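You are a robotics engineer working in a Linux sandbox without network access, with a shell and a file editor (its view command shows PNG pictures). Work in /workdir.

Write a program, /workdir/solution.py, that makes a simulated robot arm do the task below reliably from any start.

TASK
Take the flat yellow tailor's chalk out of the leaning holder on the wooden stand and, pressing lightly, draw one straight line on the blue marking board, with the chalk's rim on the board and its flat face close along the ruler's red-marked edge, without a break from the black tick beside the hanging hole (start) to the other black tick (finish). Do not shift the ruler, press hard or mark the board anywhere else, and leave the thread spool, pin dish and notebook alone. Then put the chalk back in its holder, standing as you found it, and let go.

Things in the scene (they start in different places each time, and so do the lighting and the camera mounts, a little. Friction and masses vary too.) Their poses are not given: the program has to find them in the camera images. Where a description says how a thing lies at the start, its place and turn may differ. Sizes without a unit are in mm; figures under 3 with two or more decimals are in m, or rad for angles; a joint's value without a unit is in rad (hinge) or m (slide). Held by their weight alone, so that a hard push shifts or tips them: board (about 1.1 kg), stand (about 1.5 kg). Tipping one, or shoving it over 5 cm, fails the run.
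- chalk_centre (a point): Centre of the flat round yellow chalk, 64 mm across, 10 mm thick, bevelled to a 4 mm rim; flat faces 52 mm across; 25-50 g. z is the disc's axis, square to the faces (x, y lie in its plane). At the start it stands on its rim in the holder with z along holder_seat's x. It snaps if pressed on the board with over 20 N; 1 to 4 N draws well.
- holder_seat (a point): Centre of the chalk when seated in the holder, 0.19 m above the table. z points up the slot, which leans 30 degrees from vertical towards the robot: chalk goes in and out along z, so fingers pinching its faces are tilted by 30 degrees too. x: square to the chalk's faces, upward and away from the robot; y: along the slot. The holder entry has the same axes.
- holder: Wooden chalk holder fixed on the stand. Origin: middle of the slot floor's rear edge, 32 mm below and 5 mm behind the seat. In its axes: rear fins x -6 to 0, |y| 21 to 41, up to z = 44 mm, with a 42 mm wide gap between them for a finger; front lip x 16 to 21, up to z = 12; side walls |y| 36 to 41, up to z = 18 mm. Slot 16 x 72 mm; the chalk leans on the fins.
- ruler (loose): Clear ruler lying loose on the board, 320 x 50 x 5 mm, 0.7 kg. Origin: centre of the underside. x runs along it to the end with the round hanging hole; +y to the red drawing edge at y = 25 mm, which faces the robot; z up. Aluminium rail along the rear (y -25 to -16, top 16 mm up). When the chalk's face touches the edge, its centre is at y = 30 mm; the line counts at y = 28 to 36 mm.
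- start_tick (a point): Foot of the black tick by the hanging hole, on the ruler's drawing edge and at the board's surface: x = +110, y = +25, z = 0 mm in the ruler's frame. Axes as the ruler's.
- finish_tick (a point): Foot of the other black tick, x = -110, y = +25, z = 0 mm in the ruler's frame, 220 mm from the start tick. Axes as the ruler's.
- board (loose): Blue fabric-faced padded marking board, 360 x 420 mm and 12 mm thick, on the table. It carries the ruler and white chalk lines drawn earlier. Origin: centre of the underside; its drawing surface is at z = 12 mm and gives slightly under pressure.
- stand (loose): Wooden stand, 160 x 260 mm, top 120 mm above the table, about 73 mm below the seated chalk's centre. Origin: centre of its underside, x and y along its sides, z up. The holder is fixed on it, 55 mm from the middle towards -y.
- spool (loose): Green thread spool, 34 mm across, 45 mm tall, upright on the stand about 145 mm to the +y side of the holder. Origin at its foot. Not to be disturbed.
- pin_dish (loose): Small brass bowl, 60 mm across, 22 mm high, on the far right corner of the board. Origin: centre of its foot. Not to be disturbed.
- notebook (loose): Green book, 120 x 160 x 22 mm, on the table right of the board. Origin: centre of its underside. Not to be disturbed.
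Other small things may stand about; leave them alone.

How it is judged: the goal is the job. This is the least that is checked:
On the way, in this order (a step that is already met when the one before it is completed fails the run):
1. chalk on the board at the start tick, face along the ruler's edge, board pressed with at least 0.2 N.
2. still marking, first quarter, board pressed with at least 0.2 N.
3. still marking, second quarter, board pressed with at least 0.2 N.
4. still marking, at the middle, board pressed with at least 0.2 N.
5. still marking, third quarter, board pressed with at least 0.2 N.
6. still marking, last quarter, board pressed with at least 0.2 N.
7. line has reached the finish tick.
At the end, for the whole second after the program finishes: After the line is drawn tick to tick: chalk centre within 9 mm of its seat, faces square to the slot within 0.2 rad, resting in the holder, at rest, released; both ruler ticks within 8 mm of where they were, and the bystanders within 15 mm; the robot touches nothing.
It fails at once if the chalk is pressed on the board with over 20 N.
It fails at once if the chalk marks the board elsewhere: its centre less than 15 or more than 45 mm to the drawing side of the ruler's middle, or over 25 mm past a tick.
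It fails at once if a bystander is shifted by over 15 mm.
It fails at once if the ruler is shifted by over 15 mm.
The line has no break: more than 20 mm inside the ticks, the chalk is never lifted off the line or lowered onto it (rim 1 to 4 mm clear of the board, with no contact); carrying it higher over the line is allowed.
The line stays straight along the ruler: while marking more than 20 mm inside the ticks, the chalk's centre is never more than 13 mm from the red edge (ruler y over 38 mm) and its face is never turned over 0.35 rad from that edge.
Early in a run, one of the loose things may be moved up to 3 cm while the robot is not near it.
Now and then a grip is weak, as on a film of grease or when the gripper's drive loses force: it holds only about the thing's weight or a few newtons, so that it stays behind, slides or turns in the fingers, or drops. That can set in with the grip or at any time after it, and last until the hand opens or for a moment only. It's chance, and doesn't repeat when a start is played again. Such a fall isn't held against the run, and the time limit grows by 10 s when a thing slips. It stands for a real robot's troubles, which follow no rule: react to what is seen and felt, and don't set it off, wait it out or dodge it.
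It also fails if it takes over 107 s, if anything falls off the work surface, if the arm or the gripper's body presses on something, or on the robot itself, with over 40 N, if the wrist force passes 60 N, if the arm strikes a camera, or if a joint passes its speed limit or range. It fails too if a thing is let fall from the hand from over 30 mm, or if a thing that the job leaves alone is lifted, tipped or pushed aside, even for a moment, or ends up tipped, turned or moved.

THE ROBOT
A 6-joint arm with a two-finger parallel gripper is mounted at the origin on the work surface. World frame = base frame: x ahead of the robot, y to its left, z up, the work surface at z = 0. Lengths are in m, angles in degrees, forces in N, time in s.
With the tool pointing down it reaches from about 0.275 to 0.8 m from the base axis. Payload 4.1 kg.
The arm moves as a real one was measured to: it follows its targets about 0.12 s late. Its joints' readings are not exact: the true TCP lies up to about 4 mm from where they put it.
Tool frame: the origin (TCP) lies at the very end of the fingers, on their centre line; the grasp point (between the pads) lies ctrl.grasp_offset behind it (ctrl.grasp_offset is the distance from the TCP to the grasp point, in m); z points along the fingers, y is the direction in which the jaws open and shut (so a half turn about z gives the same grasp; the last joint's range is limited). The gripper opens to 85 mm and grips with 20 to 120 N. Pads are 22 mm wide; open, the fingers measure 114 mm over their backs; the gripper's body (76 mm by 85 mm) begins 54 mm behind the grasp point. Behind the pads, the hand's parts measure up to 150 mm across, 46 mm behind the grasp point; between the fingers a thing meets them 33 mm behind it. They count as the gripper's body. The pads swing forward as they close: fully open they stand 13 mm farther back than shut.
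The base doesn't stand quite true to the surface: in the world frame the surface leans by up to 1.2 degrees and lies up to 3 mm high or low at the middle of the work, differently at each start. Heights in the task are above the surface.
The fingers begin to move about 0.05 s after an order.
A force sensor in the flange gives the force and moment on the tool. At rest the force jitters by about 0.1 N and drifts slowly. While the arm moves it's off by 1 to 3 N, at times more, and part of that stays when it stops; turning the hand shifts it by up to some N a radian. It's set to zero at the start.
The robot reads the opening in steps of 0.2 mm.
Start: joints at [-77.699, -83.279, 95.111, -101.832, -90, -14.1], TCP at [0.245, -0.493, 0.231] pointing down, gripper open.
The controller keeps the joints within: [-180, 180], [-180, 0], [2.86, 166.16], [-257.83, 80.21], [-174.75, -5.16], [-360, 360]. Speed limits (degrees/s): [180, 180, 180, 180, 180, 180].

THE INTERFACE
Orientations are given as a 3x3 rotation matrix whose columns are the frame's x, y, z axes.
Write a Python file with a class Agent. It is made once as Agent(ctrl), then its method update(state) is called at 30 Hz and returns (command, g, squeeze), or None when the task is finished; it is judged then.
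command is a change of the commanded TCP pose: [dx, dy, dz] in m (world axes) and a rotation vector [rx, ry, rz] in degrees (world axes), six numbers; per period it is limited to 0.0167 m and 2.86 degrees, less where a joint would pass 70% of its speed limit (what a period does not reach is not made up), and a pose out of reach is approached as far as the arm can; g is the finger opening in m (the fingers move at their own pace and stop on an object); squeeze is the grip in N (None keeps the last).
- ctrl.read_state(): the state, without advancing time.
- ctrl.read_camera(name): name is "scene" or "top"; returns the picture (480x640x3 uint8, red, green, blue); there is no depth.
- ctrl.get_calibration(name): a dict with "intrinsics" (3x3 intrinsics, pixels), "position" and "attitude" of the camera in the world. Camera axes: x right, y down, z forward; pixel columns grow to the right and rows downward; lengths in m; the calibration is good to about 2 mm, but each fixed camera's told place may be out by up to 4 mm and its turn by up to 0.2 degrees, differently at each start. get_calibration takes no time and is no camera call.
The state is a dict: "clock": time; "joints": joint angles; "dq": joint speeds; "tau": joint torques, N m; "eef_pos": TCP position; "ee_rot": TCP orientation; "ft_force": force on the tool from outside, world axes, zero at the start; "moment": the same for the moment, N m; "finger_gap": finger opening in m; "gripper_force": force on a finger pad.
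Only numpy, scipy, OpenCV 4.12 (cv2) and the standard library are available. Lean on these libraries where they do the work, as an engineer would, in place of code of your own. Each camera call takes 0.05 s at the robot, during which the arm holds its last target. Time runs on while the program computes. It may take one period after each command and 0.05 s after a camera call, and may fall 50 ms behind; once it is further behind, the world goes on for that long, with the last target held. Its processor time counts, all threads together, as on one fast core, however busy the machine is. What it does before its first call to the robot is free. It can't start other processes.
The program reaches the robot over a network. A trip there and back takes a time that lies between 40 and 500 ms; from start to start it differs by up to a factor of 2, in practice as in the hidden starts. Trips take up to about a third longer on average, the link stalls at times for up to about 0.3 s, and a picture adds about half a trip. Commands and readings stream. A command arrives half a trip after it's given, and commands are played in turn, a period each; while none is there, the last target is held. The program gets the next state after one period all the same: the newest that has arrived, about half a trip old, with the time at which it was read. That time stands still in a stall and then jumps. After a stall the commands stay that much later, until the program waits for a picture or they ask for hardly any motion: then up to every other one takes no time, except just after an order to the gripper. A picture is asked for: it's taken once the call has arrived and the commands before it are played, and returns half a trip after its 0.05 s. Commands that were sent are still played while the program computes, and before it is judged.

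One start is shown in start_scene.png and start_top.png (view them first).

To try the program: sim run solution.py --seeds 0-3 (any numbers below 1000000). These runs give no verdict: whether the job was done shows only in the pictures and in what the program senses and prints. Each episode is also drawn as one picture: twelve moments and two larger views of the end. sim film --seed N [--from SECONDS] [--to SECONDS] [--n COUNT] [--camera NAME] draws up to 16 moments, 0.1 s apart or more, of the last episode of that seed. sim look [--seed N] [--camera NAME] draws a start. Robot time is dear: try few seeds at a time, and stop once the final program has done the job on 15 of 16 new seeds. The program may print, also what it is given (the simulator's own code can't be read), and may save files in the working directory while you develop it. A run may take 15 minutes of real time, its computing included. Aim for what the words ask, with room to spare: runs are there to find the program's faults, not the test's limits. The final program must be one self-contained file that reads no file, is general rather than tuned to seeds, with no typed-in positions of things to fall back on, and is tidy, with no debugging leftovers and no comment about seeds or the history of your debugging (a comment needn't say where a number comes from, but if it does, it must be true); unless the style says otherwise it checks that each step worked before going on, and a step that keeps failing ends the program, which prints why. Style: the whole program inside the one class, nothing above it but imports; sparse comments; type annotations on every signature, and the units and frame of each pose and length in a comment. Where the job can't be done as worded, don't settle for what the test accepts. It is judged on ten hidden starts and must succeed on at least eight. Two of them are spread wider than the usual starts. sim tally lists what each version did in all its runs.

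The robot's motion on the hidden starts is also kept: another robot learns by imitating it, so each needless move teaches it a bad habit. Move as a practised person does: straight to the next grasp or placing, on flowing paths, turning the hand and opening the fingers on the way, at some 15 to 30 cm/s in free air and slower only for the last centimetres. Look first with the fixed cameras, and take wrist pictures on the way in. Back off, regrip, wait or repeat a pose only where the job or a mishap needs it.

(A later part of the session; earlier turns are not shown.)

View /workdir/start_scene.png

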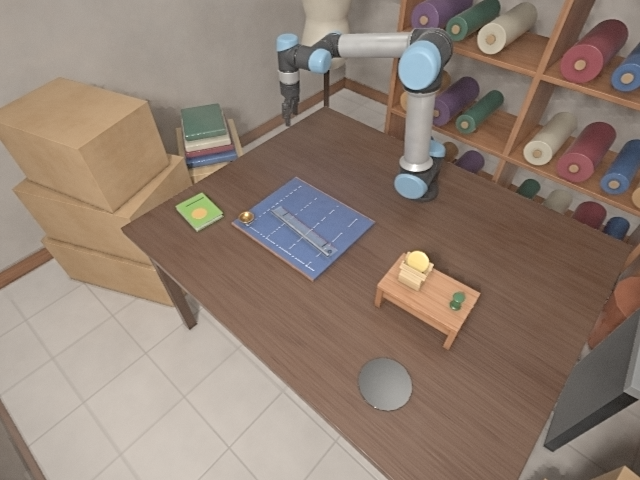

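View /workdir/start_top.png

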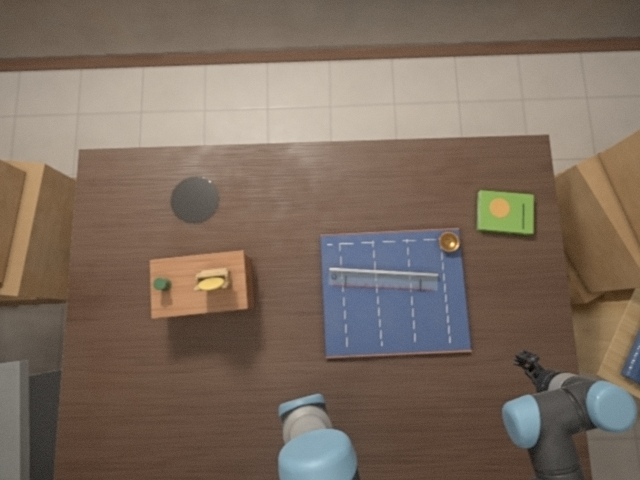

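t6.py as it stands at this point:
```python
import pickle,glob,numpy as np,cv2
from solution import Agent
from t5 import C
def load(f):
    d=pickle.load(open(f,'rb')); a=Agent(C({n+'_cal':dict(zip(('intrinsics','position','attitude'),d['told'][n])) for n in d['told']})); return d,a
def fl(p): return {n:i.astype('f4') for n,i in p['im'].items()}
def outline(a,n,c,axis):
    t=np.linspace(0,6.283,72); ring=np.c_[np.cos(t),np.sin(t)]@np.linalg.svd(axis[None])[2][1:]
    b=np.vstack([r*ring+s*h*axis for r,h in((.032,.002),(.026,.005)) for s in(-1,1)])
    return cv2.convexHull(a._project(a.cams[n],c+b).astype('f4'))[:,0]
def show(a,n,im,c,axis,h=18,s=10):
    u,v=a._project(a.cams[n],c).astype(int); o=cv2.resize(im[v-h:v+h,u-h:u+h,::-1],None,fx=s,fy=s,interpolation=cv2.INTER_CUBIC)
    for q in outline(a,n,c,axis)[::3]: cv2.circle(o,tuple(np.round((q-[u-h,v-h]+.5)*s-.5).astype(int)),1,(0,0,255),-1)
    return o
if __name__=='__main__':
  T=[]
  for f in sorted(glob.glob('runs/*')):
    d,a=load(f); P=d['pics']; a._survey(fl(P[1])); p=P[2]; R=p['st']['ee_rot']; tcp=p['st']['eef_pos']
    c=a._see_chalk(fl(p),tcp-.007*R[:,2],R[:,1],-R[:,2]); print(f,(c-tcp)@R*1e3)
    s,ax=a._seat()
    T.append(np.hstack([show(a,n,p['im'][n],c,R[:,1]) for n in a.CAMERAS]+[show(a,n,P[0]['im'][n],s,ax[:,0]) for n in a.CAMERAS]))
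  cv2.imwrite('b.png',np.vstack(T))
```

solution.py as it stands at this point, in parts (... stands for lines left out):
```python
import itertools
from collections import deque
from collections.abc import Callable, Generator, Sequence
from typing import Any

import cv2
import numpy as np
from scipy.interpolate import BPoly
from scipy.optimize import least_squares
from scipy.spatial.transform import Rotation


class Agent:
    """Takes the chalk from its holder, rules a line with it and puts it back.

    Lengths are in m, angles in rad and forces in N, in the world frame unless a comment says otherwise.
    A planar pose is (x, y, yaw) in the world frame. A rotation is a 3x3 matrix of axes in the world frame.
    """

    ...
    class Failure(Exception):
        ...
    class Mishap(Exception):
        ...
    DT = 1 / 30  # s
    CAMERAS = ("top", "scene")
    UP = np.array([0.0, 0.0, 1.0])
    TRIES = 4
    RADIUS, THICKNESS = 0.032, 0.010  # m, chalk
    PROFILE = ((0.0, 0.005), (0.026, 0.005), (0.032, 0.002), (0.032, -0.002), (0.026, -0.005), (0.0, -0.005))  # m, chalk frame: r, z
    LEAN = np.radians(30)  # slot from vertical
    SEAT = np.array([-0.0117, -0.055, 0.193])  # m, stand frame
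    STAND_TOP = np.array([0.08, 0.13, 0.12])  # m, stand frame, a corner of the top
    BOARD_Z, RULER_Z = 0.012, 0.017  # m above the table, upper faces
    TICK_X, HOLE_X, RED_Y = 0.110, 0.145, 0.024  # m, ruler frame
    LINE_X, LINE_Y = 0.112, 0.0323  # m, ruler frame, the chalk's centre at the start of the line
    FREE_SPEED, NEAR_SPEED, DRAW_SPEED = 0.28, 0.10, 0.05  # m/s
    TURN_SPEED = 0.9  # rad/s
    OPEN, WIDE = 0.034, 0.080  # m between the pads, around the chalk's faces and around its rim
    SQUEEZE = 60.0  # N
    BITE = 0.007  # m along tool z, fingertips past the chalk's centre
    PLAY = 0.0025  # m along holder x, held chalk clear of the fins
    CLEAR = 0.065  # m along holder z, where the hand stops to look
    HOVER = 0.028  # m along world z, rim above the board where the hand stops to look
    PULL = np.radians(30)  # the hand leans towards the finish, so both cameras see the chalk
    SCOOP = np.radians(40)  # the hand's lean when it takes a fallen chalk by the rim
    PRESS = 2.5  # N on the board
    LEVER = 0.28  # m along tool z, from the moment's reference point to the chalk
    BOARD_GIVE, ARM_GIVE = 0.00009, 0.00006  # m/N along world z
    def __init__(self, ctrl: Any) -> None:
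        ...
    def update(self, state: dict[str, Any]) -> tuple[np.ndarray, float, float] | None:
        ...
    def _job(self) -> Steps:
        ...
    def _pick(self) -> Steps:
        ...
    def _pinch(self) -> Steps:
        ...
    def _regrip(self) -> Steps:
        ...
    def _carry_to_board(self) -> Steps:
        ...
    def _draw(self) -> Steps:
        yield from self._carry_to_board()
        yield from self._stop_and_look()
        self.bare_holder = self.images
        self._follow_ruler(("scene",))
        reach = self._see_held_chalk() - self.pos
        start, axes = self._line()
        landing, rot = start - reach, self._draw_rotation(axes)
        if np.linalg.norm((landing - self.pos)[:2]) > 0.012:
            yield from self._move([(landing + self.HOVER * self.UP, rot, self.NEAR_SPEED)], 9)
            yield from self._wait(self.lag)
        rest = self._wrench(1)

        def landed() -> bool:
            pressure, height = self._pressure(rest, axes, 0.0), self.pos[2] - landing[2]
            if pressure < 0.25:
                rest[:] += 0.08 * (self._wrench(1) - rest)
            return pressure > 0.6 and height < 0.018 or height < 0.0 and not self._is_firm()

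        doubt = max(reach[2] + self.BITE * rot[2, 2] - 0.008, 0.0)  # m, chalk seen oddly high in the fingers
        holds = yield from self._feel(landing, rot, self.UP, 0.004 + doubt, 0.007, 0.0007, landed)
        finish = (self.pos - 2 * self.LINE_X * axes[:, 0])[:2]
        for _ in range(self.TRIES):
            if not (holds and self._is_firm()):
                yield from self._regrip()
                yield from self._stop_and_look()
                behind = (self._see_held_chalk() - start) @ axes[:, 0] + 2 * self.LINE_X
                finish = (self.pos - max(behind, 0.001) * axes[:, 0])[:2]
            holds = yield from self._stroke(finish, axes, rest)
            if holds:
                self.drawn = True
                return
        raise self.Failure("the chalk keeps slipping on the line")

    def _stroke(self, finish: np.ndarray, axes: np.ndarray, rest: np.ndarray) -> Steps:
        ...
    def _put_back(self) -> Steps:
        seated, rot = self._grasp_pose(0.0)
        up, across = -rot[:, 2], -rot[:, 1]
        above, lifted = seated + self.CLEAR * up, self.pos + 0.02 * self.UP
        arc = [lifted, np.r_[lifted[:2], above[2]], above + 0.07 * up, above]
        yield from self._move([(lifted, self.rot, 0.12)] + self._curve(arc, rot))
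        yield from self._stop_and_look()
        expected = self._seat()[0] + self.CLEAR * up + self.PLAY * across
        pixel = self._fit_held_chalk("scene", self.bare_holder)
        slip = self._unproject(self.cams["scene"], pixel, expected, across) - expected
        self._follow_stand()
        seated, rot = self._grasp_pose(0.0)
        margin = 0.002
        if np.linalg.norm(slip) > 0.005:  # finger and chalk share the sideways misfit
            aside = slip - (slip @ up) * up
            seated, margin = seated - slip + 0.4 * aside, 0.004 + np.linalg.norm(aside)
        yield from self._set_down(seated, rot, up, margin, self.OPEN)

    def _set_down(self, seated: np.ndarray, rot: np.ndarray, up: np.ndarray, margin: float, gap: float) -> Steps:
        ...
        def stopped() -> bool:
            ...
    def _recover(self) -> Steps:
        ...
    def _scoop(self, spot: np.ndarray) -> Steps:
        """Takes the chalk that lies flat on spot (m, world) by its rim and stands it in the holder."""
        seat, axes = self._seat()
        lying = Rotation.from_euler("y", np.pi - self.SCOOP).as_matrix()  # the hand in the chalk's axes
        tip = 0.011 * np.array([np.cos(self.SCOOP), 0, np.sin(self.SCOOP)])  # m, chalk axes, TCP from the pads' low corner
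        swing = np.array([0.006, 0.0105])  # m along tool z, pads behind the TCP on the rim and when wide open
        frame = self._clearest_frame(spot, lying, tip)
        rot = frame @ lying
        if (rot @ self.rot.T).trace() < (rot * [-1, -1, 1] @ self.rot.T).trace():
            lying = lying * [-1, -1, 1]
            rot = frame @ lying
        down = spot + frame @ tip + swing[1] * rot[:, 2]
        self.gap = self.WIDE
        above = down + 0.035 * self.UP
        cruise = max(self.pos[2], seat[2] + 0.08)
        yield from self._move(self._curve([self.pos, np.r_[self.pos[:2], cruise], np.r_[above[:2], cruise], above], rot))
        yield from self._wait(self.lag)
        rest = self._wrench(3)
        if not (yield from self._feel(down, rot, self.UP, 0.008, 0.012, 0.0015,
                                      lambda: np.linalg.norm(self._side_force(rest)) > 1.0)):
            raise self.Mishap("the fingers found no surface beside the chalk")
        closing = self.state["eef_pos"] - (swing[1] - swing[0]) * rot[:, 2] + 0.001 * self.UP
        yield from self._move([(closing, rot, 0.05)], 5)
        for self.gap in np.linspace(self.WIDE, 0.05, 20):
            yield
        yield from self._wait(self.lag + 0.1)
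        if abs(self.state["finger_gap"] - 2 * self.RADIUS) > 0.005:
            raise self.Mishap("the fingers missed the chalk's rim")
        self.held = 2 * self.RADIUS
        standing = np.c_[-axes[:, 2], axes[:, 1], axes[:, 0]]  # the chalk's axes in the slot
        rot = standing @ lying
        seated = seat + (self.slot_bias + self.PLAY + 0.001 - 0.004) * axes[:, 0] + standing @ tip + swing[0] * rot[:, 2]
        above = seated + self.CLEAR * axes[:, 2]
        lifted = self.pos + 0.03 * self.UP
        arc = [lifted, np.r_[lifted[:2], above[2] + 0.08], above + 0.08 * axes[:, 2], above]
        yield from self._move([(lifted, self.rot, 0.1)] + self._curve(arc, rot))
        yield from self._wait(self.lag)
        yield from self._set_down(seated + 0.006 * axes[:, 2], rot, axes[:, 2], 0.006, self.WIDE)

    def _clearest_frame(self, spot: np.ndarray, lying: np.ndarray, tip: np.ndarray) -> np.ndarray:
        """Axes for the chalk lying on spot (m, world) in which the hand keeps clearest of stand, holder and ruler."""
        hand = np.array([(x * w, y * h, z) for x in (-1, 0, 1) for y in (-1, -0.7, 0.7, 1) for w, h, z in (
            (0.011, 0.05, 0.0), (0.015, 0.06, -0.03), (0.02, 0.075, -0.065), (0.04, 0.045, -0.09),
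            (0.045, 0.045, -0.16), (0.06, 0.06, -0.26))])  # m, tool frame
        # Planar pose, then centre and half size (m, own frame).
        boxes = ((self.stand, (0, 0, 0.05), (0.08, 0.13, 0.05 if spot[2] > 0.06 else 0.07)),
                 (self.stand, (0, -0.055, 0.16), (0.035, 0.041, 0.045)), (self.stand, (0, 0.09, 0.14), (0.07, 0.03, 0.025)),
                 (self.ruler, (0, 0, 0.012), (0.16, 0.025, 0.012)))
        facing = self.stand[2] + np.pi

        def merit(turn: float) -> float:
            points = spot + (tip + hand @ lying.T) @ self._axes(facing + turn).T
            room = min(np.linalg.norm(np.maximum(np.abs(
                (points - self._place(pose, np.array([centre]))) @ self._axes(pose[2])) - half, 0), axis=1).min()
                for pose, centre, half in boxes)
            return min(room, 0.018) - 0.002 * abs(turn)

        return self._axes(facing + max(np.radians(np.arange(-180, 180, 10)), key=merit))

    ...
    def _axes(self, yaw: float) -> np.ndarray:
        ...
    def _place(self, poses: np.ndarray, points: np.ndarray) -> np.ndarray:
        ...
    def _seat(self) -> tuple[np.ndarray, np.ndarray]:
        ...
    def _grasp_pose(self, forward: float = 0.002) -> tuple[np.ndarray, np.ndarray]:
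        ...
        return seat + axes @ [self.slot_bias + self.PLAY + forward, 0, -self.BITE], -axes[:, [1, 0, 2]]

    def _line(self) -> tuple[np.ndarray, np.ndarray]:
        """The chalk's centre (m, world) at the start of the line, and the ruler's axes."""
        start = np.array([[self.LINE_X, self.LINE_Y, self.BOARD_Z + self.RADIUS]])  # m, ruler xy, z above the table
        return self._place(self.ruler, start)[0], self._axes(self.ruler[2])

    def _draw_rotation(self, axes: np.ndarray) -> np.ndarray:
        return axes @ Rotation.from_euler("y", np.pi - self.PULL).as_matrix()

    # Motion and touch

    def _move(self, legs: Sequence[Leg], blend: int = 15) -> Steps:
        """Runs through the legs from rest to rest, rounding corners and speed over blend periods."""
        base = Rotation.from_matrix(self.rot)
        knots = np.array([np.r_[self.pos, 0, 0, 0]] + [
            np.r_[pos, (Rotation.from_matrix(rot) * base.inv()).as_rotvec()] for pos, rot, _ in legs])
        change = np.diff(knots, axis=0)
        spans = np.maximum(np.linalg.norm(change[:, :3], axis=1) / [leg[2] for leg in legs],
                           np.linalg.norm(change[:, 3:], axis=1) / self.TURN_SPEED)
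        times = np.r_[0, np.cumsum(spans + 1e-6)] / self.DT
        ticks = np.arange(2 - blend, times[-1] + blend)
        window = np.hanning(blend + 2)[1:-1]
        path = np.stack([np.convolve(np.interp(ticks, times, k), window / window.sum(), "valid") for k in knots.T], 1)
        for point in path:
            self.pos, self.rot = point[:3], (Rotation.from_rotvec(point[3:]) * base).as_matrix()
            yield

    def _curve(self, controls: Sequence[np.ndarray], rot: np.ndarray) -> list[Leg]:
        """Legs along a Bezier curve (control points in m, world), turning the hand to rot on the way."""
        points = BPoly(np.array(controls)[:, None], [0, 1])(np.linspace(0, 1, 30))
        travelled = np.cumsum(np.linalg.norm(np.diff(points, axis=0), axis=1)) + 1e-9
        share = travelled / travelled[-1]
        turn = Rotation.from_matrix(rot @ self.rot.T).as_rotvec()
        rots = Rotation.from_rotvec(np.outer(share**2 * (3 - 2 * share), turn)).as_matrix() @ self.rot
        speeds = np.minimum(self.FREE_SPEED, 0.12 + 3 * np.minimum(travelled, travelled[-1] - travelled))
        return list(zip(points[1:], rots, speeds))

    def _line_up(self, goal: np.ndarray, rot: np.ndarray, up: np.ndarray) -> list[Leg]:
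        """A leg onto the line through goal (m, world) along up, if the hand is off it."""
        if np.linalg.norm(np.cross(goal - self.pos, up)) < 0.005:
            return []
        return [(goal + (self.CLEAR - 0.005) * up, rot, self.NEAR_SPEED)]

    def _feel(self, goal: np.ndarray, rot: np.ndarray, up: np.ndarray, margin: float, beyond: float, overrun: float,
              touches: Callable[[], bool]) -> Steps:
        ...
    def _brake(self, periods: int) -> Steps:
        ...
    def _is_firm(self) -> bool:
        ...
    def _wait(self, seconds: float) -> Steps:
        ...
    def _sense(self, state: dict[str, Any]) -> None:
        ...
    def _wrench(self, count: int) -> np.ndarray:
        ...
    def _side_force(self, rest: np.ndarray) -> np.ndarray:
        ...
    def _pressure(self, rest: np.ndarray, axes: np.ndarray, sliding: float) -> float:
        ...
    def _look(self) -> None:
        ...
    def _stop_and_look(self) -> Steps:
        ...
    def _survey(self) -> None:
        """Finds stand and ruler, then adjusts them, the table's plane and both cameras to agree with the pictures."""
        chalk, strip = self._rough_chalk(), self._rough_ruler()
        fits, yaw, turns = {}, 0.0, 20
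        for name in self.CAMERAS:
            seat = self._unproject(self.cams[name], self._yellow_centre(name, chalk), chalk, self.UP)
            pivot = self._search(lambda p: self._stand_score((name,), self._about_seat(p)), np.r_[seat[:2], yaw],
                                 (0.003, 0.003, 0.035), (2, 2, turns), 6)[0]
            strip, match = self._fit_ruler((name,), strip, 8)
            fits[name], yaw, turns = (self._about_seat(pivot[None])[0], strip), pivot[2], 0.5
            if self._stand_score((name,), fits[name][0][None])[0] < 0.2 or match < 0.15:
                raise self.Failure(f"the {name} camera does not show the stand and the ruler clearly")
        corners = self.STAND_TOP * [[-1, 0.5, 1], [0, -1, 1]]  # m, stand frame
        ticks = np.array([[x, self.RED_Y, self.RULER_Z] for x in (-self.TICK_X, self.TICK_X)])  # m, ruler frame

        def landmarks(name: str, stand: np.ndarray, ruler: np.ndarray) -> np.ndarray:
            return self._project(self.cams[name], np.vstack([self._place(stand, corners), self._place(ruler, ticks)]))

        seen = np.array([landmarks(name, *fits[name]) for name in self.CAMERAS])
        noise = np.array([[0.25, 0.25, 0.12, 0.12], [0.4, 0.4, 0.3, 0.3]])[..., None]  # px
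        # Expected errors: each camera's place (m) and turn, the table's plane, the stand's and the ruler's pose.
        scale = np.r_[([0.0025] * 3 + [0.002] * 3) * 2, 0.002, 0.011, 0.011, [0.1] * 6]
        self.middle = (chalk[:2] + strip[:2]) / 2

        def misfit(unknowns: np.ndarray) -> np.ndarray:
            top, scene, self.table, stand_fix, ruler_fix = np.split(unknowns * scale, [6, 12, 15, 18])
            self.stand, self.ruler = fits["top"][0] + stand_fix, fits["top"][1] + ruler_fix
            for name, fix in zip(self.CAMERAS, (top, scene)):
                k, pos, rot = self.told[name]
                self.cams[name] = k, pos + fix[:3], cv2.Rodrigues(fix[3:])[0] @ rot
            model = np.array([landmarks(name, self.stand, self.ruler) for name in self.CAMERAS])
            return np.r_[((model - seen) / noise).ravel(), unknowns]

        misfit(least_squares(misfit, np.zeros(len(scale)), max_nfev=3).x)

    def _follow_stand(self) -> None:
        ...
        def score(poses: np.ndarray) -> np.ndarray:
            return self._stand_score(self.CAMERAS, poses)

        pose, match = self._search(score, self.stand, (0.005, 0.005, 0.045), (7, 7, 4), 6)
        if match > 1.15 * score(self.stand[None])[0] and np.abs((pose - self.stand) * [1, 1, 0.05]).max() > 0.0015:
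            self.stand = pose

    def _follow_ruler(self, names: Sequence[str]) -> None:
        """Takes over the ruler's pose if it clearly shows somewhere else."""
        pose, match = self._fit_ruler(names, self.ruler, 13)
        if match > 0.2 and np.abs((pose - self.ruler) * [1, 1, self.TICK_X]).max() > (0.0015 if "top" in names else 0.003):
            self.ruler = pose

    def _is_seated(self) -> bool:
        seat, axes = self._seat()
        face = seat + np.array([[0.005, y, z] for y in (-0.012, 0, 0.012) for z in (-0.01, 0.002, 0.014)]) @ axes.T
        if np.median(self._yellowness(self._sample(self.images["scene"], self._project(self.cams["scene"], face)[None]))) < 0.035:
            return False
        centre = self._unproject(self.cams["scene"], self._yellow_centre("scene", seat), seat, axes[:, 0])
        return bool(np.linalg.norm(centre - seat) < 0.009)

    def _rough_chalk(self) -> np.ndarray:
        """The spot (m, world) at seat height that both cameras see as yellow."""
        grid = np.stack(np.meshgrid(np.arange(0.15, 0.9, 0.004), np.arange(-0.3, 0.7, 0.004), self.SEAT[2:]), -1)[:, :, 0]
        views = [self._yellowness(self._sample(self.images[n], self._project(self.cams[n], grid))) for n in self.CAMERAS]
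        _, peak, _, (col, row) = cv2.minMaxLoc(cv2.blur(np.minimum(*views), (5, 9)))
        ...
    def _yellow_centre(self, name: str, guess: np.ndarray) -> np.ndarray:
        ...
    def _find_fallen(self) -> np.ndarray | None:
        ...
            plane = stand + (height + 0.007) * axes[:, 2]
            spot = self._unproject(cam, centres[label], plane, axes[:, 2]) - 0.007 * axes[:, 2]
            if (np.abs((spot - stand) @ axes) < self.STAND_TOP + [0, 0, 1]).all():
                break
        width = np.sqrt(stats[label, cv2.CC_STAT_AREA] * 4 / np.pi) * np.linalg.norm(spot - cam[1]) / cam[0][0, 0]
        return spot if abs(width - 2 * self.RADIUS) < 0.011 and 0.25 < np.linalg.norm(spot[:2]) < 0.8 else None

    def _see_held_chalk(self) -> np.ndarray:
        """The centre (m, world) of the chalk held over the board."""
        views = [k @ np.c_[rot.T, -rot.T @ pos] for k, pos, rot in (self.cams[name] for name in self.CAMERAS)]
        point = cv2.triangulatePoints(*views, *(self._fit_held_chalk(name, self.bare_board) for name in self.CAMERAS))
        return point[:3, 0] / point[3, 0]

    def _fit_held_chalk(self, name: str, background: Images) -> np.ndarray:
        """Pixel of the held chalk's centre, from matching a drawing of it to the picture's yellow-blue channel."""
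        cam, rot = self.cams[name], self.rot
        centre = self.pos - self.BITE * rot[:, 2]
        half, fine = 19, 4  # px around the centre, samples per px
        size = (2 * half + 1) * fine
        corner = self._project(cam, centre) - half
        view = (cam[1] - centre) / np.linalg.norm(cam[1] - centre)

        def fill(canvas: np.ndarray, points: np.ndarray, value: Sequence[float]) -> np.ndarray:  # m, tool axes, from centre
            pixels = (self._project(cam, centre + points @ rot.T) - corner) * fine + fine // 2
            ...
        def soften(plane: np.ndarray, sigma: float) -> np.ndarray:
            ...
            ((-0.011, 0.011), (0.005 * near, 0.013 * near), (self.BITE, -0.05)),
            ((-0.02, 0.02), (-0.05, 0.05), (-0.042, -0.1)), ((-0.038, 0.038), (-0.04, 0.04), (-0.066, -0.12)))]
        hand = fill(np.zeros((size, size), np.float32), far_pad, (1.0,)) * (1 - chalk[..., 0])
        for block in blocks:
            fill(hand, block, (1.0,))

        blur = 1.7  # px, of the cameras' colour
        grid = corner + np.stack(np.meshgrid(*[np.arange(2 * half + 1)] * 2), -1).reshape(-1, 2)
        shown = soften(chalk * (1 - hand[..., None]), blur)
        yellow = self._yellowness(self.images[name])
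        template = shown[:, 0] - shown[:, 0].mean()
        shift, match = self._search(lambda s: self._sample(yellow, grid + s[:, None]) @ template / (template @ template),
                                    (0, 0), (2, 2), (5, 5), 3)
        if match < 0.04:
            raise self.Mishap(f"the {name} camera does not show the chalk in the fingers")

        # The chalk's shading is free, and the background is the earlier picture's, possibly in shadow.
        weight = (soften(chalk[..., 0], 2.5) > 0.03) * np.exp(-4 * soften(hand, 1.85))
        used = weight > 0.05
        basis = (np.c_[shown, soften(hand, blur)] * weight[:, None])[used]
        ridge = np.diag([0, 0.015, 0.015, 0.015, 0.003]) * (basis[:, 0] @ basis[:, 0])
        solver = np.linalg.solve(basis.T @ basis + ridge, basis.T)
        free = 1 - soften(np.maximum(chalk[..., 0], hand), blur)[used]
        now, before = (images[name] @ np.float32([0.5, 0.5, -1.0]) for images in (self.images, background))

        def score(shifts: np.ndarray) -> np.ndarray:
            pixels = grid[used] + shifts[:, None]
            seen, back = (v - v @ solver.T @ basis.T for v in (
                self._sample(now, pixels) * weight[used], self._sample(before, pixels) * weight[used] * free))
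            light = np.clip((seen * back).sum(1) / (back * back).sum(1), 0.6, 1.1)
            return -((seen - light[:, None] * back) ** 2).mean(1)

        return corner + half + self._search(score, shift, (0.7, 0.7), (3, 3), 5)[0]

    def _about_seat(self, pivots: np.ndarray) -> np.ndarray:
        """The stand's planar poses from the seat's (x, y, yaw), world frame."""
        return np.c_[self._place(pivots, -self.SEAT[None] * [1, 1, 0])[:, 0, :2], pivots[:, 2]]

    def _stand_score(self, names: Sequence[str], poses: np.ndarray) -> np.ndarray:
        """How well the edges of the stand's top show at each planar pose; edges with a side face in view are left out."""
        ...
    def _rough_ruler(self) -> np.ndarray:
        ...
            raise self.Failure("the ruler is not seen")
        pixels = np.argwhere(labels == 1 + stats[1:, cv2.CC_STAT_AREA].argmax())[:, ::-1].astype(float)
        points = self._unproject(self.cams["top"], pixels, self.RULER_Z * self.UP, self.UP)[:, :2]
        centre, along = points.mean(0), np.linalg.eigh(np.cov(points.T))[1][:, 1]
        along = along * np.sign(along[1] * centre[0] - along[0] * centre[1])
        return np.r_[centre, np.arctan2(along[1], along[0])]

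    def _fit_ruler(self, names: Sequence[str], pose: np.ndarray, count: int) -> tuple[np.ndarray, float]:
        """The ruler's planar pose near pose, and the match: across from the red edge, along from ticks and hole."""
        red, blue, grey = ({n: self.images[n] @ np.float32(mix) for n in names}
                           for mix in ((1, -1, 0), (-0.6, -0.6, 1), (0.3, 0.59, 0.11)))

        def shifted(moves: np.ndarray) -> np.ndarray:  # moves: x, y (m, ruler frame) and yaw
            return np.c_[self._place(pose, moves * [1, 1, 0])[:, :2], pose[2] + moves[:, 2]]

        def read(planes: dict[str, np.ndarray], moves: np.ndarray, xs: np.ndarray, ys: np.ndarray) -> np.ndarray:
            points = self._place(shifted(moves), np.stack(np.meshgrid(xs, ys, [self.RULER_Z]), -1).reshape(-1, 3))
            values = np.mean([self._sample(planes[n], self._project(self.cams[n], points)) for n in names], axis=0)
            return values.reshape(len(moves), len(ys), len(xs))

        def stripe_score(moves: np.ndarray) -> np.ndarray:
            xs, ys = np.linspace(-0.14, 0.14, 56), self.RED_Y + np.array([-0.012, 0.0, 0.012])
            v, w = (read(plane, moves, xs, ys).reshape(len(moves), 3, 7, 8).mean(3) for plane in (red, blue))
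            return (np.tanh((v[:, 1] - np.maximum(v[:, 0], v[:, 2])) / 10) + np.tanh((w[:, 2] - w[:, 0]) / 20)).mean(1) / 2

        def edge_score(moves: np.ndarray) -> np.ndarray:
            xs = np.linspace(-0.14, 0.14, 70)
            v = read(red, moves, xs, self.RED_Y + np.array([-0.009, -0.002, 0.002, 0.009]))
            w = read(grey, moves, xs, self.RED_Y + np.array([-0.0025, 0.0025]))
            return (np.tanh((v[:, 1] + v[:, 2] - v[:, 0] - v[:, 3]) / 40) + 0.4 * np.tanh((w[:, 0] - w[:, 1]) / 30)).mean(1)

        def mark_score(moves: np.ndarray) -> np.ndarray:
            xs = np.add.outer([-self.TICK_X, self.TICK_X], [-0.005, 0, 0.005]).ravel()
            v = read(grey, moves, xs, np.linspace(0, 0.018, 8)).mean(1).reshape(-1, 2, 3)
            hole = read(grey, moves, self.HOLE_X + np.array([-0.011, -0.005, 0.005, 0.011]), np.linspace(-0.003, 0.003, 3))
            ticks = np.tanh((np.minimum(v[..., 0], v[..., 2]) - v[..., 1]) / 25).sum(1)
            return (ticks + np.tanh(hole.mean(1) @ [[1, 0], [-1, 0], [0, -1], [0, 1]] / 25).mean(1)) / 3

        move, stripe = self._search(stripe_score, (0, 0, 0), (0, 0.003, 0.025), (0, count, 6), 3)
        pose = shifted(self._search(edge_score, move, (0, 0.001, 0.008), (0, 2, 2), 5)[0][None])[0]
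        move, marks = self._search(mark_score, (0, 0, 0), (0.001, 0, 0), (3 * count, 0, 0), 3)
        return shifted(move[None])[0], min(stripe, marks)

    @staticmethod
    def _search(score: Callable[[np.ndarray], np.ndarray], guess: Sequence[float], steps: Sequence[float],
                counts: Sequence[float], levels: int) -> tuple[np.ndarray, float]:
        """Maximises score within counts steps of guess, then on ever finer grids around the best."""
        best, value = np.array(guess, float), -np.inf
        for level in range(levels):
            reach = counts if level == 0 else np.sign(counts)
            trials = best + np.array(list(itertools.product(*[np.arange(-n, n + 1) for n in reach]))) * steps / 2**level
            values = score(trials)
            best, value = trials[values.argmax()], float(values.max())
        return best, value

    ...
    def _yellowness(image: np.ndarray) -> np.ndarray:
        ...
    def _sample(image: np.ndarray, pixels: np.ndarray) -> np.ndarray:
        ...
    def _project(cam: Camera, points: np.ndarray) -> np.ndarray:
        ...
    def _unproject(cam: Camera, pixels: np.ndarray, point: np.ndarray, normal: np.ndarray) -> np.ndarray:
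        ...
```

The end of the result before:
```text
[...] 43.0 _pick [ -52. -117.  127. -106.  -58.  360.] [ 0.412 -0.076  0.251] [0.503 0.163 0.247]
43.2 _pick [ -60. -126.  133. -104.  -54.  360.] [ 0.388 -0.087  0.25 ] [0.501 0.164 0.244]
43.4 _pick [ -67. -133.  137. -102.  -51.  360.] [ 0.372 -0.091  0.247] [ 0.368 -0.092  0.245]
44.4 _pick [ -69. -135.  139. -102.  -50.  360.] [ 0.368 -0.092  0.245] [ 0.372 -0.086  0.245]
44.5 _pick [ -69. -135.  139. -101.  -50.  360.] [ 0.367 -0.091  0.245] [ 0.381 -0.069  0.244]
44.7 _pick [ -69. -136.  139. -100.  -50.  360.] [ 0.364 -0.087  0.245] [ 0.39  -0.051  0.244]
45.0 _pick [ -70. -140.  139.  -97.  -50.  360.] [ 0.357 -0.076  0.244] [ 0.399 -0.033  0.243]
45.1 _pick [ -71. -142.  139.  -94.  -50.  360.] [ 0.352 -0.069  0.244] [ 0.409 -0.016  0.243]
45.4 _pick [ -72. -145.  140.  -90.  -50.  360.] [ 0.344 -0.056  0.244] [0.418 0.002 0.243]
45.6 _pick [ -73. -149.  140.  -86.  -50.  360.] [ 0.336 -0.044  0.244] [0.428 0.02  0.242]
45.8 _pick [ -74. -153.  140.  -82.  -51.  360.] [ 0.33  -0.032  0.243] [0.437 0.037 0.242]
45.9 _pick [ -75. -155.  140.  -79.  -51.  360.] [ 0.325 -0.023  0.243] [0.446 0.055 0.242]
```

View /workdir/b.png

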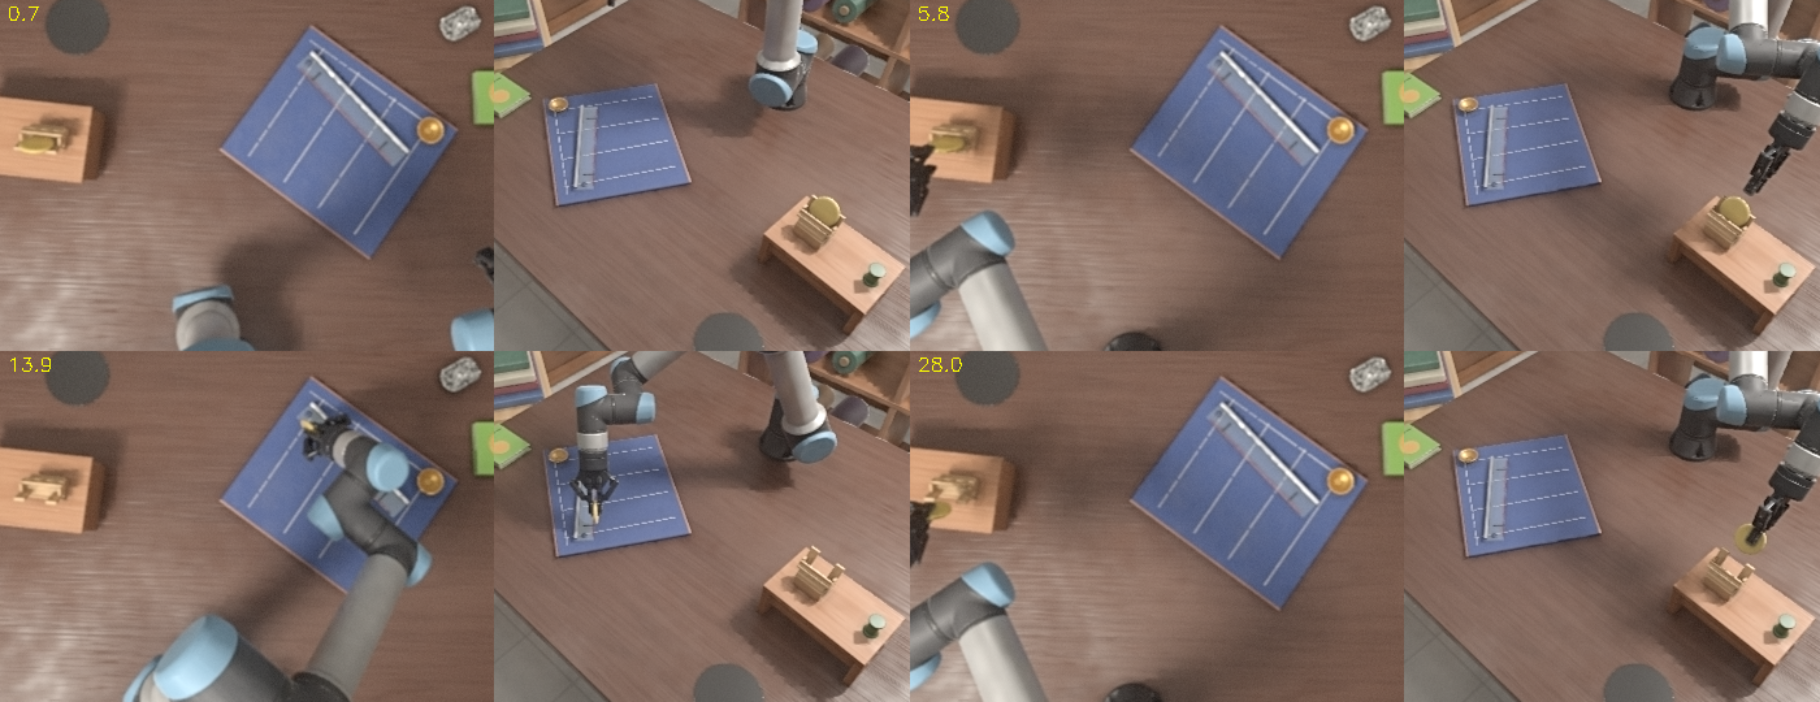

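```bash
cd /workdir; python3 - <<'E'
s=open('/workdir/solution.py').read()
def rep(a,b):
    global s
    assert s.count(a)==1,a
    s=s.replace(a,b)
def between(a,b,new):
    global s
    i=s.index(a); j=s.index(b,i); s=s[:i]+new+s[j:]
rep('''    TRIES = 4
''','''    NEUTRAL = Rotation.from_matrix([[0, -1, 0], [-1, 0, 0], [0, 0, -1]])  # hand down, its last joint near mid-range
    TRIES = 4
''')
rep('''        base = Rotation.from_matrix(self.rot)
        knots = np.array([np.r_[self.pos, 0, 0, 0]] + [
            np.r_[pos, (Rotation.from_matrix(rot) * base.inv()).as_rotvec()] for pos, rot, _ in legs])
''','''        knots = np.array([np.r_[pos, self._turn(rot)] for pos, rot, _ in [(self.pos, self.rot, 0.0), *legs]])
''')
rep("(Rotation.from_rotvec(point[3:]) * base)","(Rotation.from_rotvec(point[3:]) * self.NEUTRAL)")
rep('''        turn = Rotation.from_matrix(rot @ self.rot.T).as_rotvec()
        rots = Rotation.from_rotvec(np.outer(share**2 * (3 - 2 * share), turn)).as_matrix() @ self.rot
''','''        turns = self._turn(self.rot) + np.outer(share**2 * (3 - 2 * share), self._turn(rot) - self._turn(self.rot))
        rots = (Rotation.from_rotvec(turns) * self.NEUTRAL).as_matrix()
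''')
rep('''    def _line_up(''','''    def _turn(self, rot: np.ndarray) -> np.ndarray:
        """Rotation vector (rad, world) from the neutral hand; blending these never winds the wrist up."""
        return (Rotation.from_matrix(rot) * self.NEUTRAL.inv()).as_rotvec()

    def _line_up(''')
rep('''        rot = frame @ lying
        if (rot @ self.rot.T).trace() < (rot * [-1, -1, 1] @ self.rot.T).trace():
            lying = lying * [-1, -1, 1]
            rot = frame @ lying
''','''        lying = min(lying, lying * [-1, -1, 1], key=lambda hand: np.linalg.norm(self._turn(frame @ hand)))
        rot = frame @ lying
''')
rep('''            return min(room, 0.018) - 0.002 * abs(turn)
''','''            wrist = np.linalg.norm(points[-1, :2])  # m from the base axis
            return min(room, 0.018) - 0.002 * abs(turn) - max(0.33 - wrist, wrist - 0.76, 0.0)
''')
rep('''        hand = np.array([(x * w, y * h, z) for x in (-1, 0, 1) for y in (-1, -0.7, 0.7, 1) for w, h, z in (
            (0.011, 0.05, 0.0), (0.015, 0.06, -0.03), (0.02, 0.075, -0.065), (0.04, 0.045, -0.09),
            (0.045, 0.045, -0.16), (0.06, 0.06, -0.26))])  # m, tool frame
''','''        sections = ((0.011, 0.05, -0.01), (0.015, 0.06, -0.04), (0.02, 0.075, -0.065), (0.04, 0.045, -0.09),
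                    (0.045, 0.045, -0.16), (0.06, 0.06, -0.24), (0.0, 0.0, -0.27))  # m, tool frame: half x, half y, z
        hand = np.array([(x * w, y * h, z) for x in (-1, 0, 1) for y in (-1, -0.7, 0.7, 1) for w, h, z in sections])
''')
between('    def _see_held_chalk','        half, fine = 19','''    def _see_held_chalk(self, names: Sequence[str], background: Images, guess: np.ndarray) -> np.ndarray:
        """The held chalk's centre near guess (m, world); one camera alone finds it only within its own plane."""
        matchers = {name: self._chalk_matchers(name, background, guess) for name in names}
        depth = len(names) - 1

        def score(stage: int, offsets: np.ndarray) -> np.ndarray:  # offsets: m, tool axes
            points = guess + offsets @ self.rot.T
            return sum(matchers[n][stage](self._project(self.cams[n], points)) for n in names)

        def likelihood(offsets: np.ndarray) -> np.ndarray:  # the chalk can slide in its plane, but not out of it
            x, y, z = offsets.T
            return KK * score(1, offsets) - (y / 0.003) ** 2 / 2 - 2 * np.log(1 + (x**2 + z**2) / 0.007**2)

        offset, match = self._search(lambda o: score(0, o), (0, 0, 0), (0.003, 0.003, 0.003), (9, 2 * depth, 9), 2)
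        if match < 0.02 * len(names):
            raise self.Mishap("the chalk is not seen in the fingers")
        return guess + self.rot @ self._search(likelihood, offset, (0.002, 0.002, 0.002), (3, 2 * depth, 3), 5)[0]

    def _chalk_matchers(self, name: str, background: Images, centre: np.ndarray) -> tuple[Score, Score]:
        """A rough and a fine score for the pixel of the held chalk's centre, from a drawing of it at centre (m, world)."""
        cam, rot = self.cams[name], self.rot
''')
rep('''    Steps = ''','''    Score = Callable[[np.ndarray], np.ndarray]  # one value for each row of trials
    Steps = ''')
rep("def _search(score: Callable[[np.ndarray], np.ndarray], guess","def _search(score: Score, guess")
between("        grid = corner + np.stack(np.meshgrid(*[np.arange(2 * half + 1)]","        # The chalk's shading",'''        grid = np.stack(np.meshgrid(*[np.arange(-half, half + 1)] * 2), -1).reshape(-1, 2)
        shown = soften(chalk * (1 - hand[..., None]), blur)
        template = (shown[:, 0] - shown[:, 0].mean()).reshape(2 * half + 1, -1)
        around = corner + np.stack(np.meshgrid(*[np.arange(-half, 3 * half + 1)] * 2), -1)
        yellow = np.maximum(self._yellowness(self._sample(self.images[name], around)), 0)
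        matches = cv2.matchTemplate(yellow, template / (template**2).sum(), cv2.TM_CCORR)

        def rough(centres: np.ndarray) -> np.ndarray:
            return self._sample(matches, (centres - corner)[None])[0]

''')
rep('''        now, before = (images[name] @ np.float32([0.5, 0.5, -1.0]) for images in (self.images, background))

        def score(shifts: np.ndarray) -> np.ndarray:
            pixels = grid[used] + shifts[:, None]
''','''        now, before = (CH(images[name]) for images in (self.images, background))

        def exact(centres: np.ndarray) -> np.ndarray:
            pixels = grid[used] + centres[:, None]
''')
rep('''            return -((seen - light[:, None] * back) ** 2).mean(1)

        return corner + half + self._search(score, shift, (0.7, 0.7), (3, 3), 5)[0]
''','''            return -np.log(((seen - light[:, None] * back) ** 2).mean(1) + 4)

        return rough, exact
''')
rep("reach = self._see_held_chalk() - self.pos","reach = self._see_held_chalk(self.CAMERAS, self.bare_board, self._in_hand()) - self.pos")
rep("behind = (self._see_held_chalk() - start) @ axes[:, 0] + 2 * self.LINE_X","chalk = self._see_held_chalk(self.CAMERAS, self.bare_board, self._in_hand())\n                behind = (chalk - start) @ axes[:, 0] + 2 * self.LINE_X")
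rep('''        pixel = self._fit_held_chalk("scene", self.bare_holder)
        slip = self._unproject(self.cams["scene"], pixel, expected, across) - expected
''','''        slip = self._see_held_chalk(("scene",), self.bare_holder, expected) - expected
''')
rep('''    def _draw_rotation(''','''    def _in_hand(self) -> np.ndarray:
        """Where the held chalk's centre should be (m, world)."""
        return self.pos - (self.BITE + 0.002) * self.rot[:, 2]

    def _draw_rotation(''')
between('    def _follow_ruler','    def _is_seated','''    def _follow_ruler(self, names: Sequence[str]) -> None:
        """Takes over the ruler's pose if it clearly shows somewhere else, and moves it in the bare pictures too."""
        pose, match = self._fit_ruler(names, self.images, self.ruler, 13)
        if match < 0.25 or np.abs((pose - self.ruler) * [1, 1, self.TICK_X]).max() < 0.0025:
            return
        pose = pose - self._fit_ruler(names, self.bare_board, self.ruler, 1)[0] + self.ruler  # less this view's bias
        outline = np.array([(x, y, self.RULER_Z) for x in (-0.16, 0.16) for y in (-0.05, 0.05)])  # m, ruler frame
        for name in self.CAMERAS:
            old, new = (self._project(self.cams[name], self._place(p, outline)).astype(np.float32) for p in (self.ruler, pose))
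            image = self.bare_board[name]
            self.bare_board = {**self.bare_board, name: cv2.warpPerspective(image, cv2.getPerspectiveTransform(old, new), image.shape[1::-1])}
        self.ruler = pose

''')
rep("def _fit_ruler(self, names: Sequence[str], pose:","def _fit_ruler(self, names: Sequence[str], images: Images, pose:")
rep("({n: self.images[n] @ np.float32(mix)","({n: images[n] @ np.float32(mix)")
rep("self._fit_ruler((name,), strip, 8)","self._fit_ruler((name,), self.images, strip, 8)")
rep("(3 * count, 0, 0)","(3 * count + 2, 0, 0)")
rep("from scipy.spatial.transform import Rotation\n","from scipy.spatial.transform import Rotation\nKK=10\nCH=lambda im: im @ np.float32([0.5, 0.5, -1.0])\n")
open('/workdir/solution.py','w').write(s)
E
cat > t11.py <<'E'
from t6 import *
import solution,time,sys
def err(a,d,p,c):
    reach=c-p['st']['eef_pos']; ax=a._axes(a.ruler[2]); o=a._place(a.ruler,np.array([[.11,.0292,.044]]))[0]; I=d['info']
    return np.array([(I['touch']+reach-o)@ax[:,2]]+[(I[k]+reach-o)@ax[:,1] if k in I else np.nan for k in('p0','p1')])*1e3
cs=[]
for f in sorted(glob.glob('runs/*')):
    d,a=load(f); P=d['pics']
    if 'touch' not in d['info'] or len(P)<5: continue
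    a.images=a.bare_board=fl(P[0]); a._survey(); a.images=fl(P[1]); a._follow_ruler(a.CAMERAS); a.bare_board=a.images
    a.images=fl(P[2]); a.pos,a.rot=P[2]['st']['eef_pos'],P[2]['st']['ee_rot']; a._follow_ruler(('scene',)); cs.append((f,d,a,P))
lin=lambda im: im@np.float32([.5,.5,-1])
if __name__=='__main__':
  for nm,ch in (('lin',lin),('norm',lambda im:lin(im)*230/(im.mean(2)+80)),('norm2',lambda im:lin(im)*230/(cv2.GaussianBlur(im,(0,0),1.5).mean(2)+80)),('gb',lambda im:(im[...,1]-im[...,2])*1.2)):
    for K in (3,8,25):
        solution.KK=K; solution.CH=ch; E=[];H=[]
        for f,d,a,P in cs:
            c=a._see_held_chalk(a.CAMERAS,a.bare_board,a._in_hand()); e=err(a,d,P[2],c)
            if '914507' in f or '779297' in f: H.append(((c-a.pos)@a.rot*1e3).round(1))
            else: E.append(e)
        print(nm,K,np.nanmean(E,0).round(1),np.nanstd(E,0).round(1),np.array(E)[:,0].round(1).tolist(),*H)
E
OMP_NUM_THREADS=1 python3 t11.py
```

```text
lin 3 [ 3.7  0.5 -0.2] [3.2 0.5 0.9] [3.3, 3.1, 5.3, 6.6, 1.9, 10.4, 4.5, -0.4, 8.3, 1.8, 2.1, -1.3, 2.7] [ -0.4  -1.1 -22.1] [  4.1  -1.9 -28.1]
lin 8 [ 3.7  0.5 -0.3] [3.2 0.5 0.8] [3.3, 3.1, 5.3, 6.6, 1.9, 10.4, 4.5, -0.1, 8.3, 2.2, 2.1, -1.8, 2.8] [ -0.4  -1.1 -22.1] [  4.1  -2.2 -28.1]
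lin 25 [ 3.7  0.5 -0.3] [3.2 0.5 0.8] [3.3, 3.1, 5.3, 6.6, 1.9, 10.6, 4.5, -0.1, 8.3, 2.2, 2.1, -1.8, 2.8] [ -0.4  -1.1 -22.1] [  4.1  -2.2 -28.1]
norm 3 [ 3.8  0.5 -0.3] [3.2 0.8 0.8] [3.3, 3.1, 5.3, 6.6, 1.9, 10.6, 4.5, 0.9, 8.3, 1.7, 2.1, -2.0, 2.8] [ -0.4  -1.1 -22.1] [  4.1  -2.2 -28.1]
norm 8 [ 3.8  0.5 -0.2] [3.2 0.8 0.8] [3.3, 3.1, 5.3, 6.6, 1.9, 10.6, 4.5, 1.1, 8.3, 1.7, 2.1, -2.0, 2.8] [ -0.4  -1.1 -22.1] [  4.1  -2.6 -28.1]
norm 25 [ 3.8  0.4 -0.3] [3.2 0.8 0.8] [3.3, 3.1, 5.3, 6.6, 1.9, 10.6, 4.5, 1.7, 8.3, 2.3, 2.1, -2.4, 2.8] [ -0.4  -1.1 -22.1] [  4.1  -2.6 -28.1]
norm2 3 [ 3.8  0.6 -0.1] [3.2 0.8 0.9] [3.3, 3.1, 5.3, 6.6, 1.9, 10.6, 4.5, 0.8, 8.3, 1.6, 2.1, -2.0, 2.8] [ -0.4  -1.1 -22.1] [  4.1  -2.2 -28.1]
norm2 8 [ 3.8  0.6 -0.2] [3.2 0.7 0.9] [3.3, 3.1, 5.3, 6.6, 1.9, 10.6, 4.5, 1.1, 8.3, 1.6, 2.1, -2.0, 2.8] [ -0.4  -1.1 -22.1] [  4.1  -2.6 -28.1]
norm2 25 [ 3.8  0.6 -0.1] [3.1 0.7 0.9] [3.3, 3.1, 5.3, 6.6, 1.9, 10.6, 4.5, 1.4, 8.3, 1.6, 2.1, -1.7, 2.8] [ -0.4  -2.  -22.1] [  4.1  -2.6 -28.1]
gb 3 [ 3.7  0.6 -0.2] [3.2 0.5 0.8] [3.3, 3.1, 5.3, 6.6, 1.9, 10.4, 4.5, 0.1, 8.3, 1.8, 2.1, -1.5, 2.7] [ -0.4  -1.1 -22.1] [  4.1  -1.9 -28.1]
gb 8 [ 3.7  0.5 -0.3] [3.2 0.5 0.8] [3.3, 3.1, 5.2, 6.6, 1.9, 10.4, 4.5, -0.0, 8.3, 2.2, 2.1, -1.8, 2.8] [ -0.4  -1.1 -22.1] [  4.1  -2.2 -28.1]
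gb 25 [ 3.7  0.5 -0.3] [3.2 0.5 0.8] [3.3, 3.1, 5.2, 6.6, 1.9, 10.4, 4.5, 0.1, 8.3, 2.2, 2.1, -2.0, 2.8] [ -0.4  -1.1 -22.1] [  4.1  -2.6 -28.1]
```

```bash
cd /workdir; python3 - <<'E'
s=open('/workdir/solution.py').read()
def rep(a,b):
    global s
    assert s.count(a)==1,a
    s=s.replace(a,b)
def between(a,b,new):
    global s
    i=s.index(a); j=s.index(b,i); s=s[:i]+new+s[j:]
between('        matchers = {name','        cam, rot = self.cams[name], self.rot','''        matchers = {name: self._chalk_matcher(name, background, guess) for name in names}

        def match(offsets: np.ndarray) -> np.ndarray:  # offsets: m, tool axes
            return np.array([matchers[n](self._project(self.cams[n], guess + offsets @ self.rot.T)) for n in names])

        def likelihood(offsets: np.ndarray) -> np.ndarray:  # the chalk can slide in its plane, but not out of it
            x, y, z = offsets.T
            return -KK * np.log(match(offsets)[:, 0]).sum(0) - (y / 0.003) ** 2 / 2 - 2 * np.log(1 + (x**2 + z**2) / 0.007**2)

        depth = len(names) - 1
        offset = self._search(likelihood, (0, 0, 0), (0.004, 0.003, 0.004), (6, 2 * depth, 6), 1)[0]
        offset = self._search(likelihood, offset, (0.002, 0.0015, 0.002), (2, 2 * depth, 2), 5)[0]
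        self.dbg=match(offset[None])[:,:,0]
        if match(offset[None])[:, 1].min() < 35:
            raise self.Mishap("the chalk is not seen in the fingers")
        return guess + self.rot @ offset

    def _chalk_matcher(self, name: str, background: Images, centre: np.ndarray) -> Score:
        """Draws the chalk held at centre (m, world); the result gives misfit and colour strength for trial pixels."""
''')
between("        template = (shown","        # The chalk's shading","")
between("        def exact(centres","    def _about_seat",'''        def matcher(centres: np.ndarray) -> np.ndarray:
            pixels = grid[used] + centres[:, None]
            seen, back = self._sample(now, pixels) * weight[used], self._sample(before, pixels) * weight[used] * free
            seen_rest, back_rest = (v - v @ solver.T @ basis.T for v in (seen, back))
            light = np.clip((seen_rest * back_rest).sum(1) / (back_rest**2).sum(1), 0.6, 1.1)[:, None]
            strength = (seen - light * back) @ solver[0]
            misfit = ((seen_rest - light * back_rest) ** 2).mean(1) + 4 + 0.1 * np.minimum(strength - 55, 0) ** 2
            return np.array([misfit, strength])

        return matcher

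''')
open('/workdir/solution.py','w').write(s)
E
sed -i "s/if '914507' in f or/(nm=='lin' and K==8) and print(f,a.dbg.round().tolist(),((c-a.pos)@a.rot*1e3).round(1))\n            if '914507' in f or/" t11.py
OMP_NUM_THREADS=1 python3 t11.py
```

```text
Traceback (most recent call last):
  File "/workdir/t11.py", line 18, in <module>
    c=a._see_held_chalk(a.CAMERAS,a.bare_board,a._in_hand()); e=err(a,d,P[2],c)
  File "/workdir/solution.py", line 657, in _see_held_chalk
    raise self.Mishap("the chalk is not seen in the fingers")
solution.Agent.Mishap: the chalk is not seen in the fingers
```

```bash
cd /workdir; sed -i 's/\[:, 1\].min() < 35/[:, 1].min() < 15/' solution.py; OMP_NUM_THREADS=1 python3 t11.py
```

```text
lin 3 [ 2.8  0.6 -0.1] [1.3 0.8 0.8] [3.9, 2.8, 3.3, 3.4, 3.1, 3.6, 4.6, 1.5, 3.6, 2.7, -0.9, 1.7, 3.2] [ -3.1  -1.1 -13.9] [  1.3  -2.7 -14.1]
runs/112276_215787.pkl [[5.0, 67.0], [13.0, 48.0]] [ -4.4  -1.9 -18.1]
runs/121497_215447.pkl [[6.0, 72.0], [16.0, 46.0]] [ -2.7   1.6 -13.3]
runs/255004_216116.pkl [[70.0, 30.0], [22.0, 45.0]] [ -0.9  -1.9 -15.8]
runs/409093_216116.pkl [[9.0, 67.0], [6.0, 53.0]] [ -0.6   0.4 -10.6]
runs/490251_215438.pkl [[5.0, 54.0], [14.0, 48.0]] [ -1.2  -0.9 -13.8]
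runs/618683_215845.pkl [[5.0, 73.0], [8.0, 54.0]] [-3.1 -4.1 -7.4]
runs/627790_215437.pkl [[8.0, 83.0], [16.0, 48.0]] [ -1.7   0.8 -14.4]
runs/661412_215786.pkl [[5.0, 55.0], [37.0, 38.0]] [  0.1  -1.1 -10.7]
runs/720415_215785.pkl [[10.0, 51.0], [38.0, 38.0]] [ -1.5   0.4 -12.5]
runs/765817_215786.pkl [[15.0, 45.0], [17.0, 75.0]] [ -2.2  -0.2 -14.3]
runs/779297_216116.pkl [[16.0, 48.0], [20.0, 46.0]] [ -5.3  -0.9 -16.3]
runs/824464_215438.pkl [[5.0, 55.0], [7.0, 63.0]] [ -4.1  -3.8 -13. ]
runs/914507_216116.pkl [[8.0, 54.0], [44.0, 37.0]] [  0.   -3.8 -17.1]
runs/941474_216180.pkl [[8.0, 50.0], [9.0, 58.0]] [ -1.8  -2.4 -10.2]
runs/983923_216166.pkl [[6.0, 52.0], [15.0, 49.0]] [ -2.7  -3.2 -12.3]
lin 8 [ 3.7  0.4 -0.3] [1.6 0.9 0.8] [5.7, 3.1, 4.7, 3.8, 3.8, 4.0, 6.5, 1.7, 4.4, 4.1, 0.5, 1.7, 3.8] [ -5.3  -0.9 -16.3] [  0.   -3.8 -17.1]
lin 25 [ 4.6  0.3 -0.4] [2.  1.  0.8] [6.0, 3.6, 4.8, 4.5, 4.5, 4.4, 7.0, 2.4, 8.7, 5.2, 1.0, 2.0, 5.0] [ -6.8  -1.2 -17.5] [ -1.5  -4.2 -19.1]
norm 3 [ 2.8  0.7 -0. ] [1.4 0.7 0.6] [4.5, 2.6, 3.5, 3.5, 3.1, 3.8, 3.8, 1.8, 4.2, 2.3, -1.1, 2.1, 2.5] [ -2.4  -0.8 -13.9] [  0.5  -3.  -14.4]
norm 8 [ 3.9  0.5 -0.2] [1.5 0.8 0.6] [5.8, 3.3, 4.5, 4.6, 3.5, 4.1, 5.0, 2.9, 6.1, 3.1, -0.1, 2.6, 4.5] [ -4.   -1.6 -14.9] [ -0.2  -3.6 -16. ]
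norm 25 [ 4.3  0.4 -0.3] [1.5 0.9 0.6] [5.8, 3.7, 4.9, 5.1, 4.1, 4.4, 5.3, 3.3, 7.1, 4.3, 0.8, 2.6, 5.1] [ -4.5  -1.7 -15.3] [ -1.6  -4.  -17.8]
norm2 3 [2.3 0.8 0.1] [1.7 0.7 0.7] [4.6, 1.5, 3.5, 2.9, 2.4, 3.1, 3.4, 1.8, 4.4, 1.9, -2.3, 0.9, 1.9] [ -2.3  -1.1 -13.7] [  0.9  -2.8 -14.3]
norm2 8 [ 3.3  0.6 -0.2] [1.5 0.8 0.7] [5.3, 2.8, 3.9, 3.5, 3.3, 3.6, 4.6, 2.8, 5.6, 3.1, -0.6, 1.8, 3.5] [ -3.6  -1.8 -14.8] [ -0.7  -3.4 -15.4]
norm2 25 [ 3.7  0.5 -0.3] [1.5 0.8 0.7] [5.5, 2.9, 4.0, 4.3, 3.5, 3.7, 4.7, 3.3, 6.1, 4.0, -0.3, 2.0, 4.2] [ -4.4  -2.3 -15.4] [ -2.1  -3.8 -16.9]
gb 3 [ 3.2  0.6 -0.1] [1.3 0.9 1. ] [4.5, 2.8, 3.8, 4.4, 3.8, 4.8, 4.7, 1.7, 3.4, 2.7, 0.1, 1.7, 3.3] [ -3.5  -1.1 -14.5] [  2.   -3.7 -14.9]
gb 8 [ 4.3  0.4 -0.3] [1.6 1.1 0.9] [5.7, 3.6, 4.2, 5.1, 4.7, 5.2, 6.0, 2.2, 6.1, 5.2, 1.1, 2.0, 5.1] [ -7.1  -0.8 -18.4] [ -1.   -4.5 -19. ]
gb 25 [ 5.4  0.3 -0.4] [1.7 1.1 0.8] [6.2, 4.1, 4.8, 6.4, 5.9, 5.7, 6.5, 3.9, 8.0, 5.9, 1.8, 3.1, 7.4] [ -7.6  -1.4 -18.8] [ -1.   -4.5 -19. ]
```

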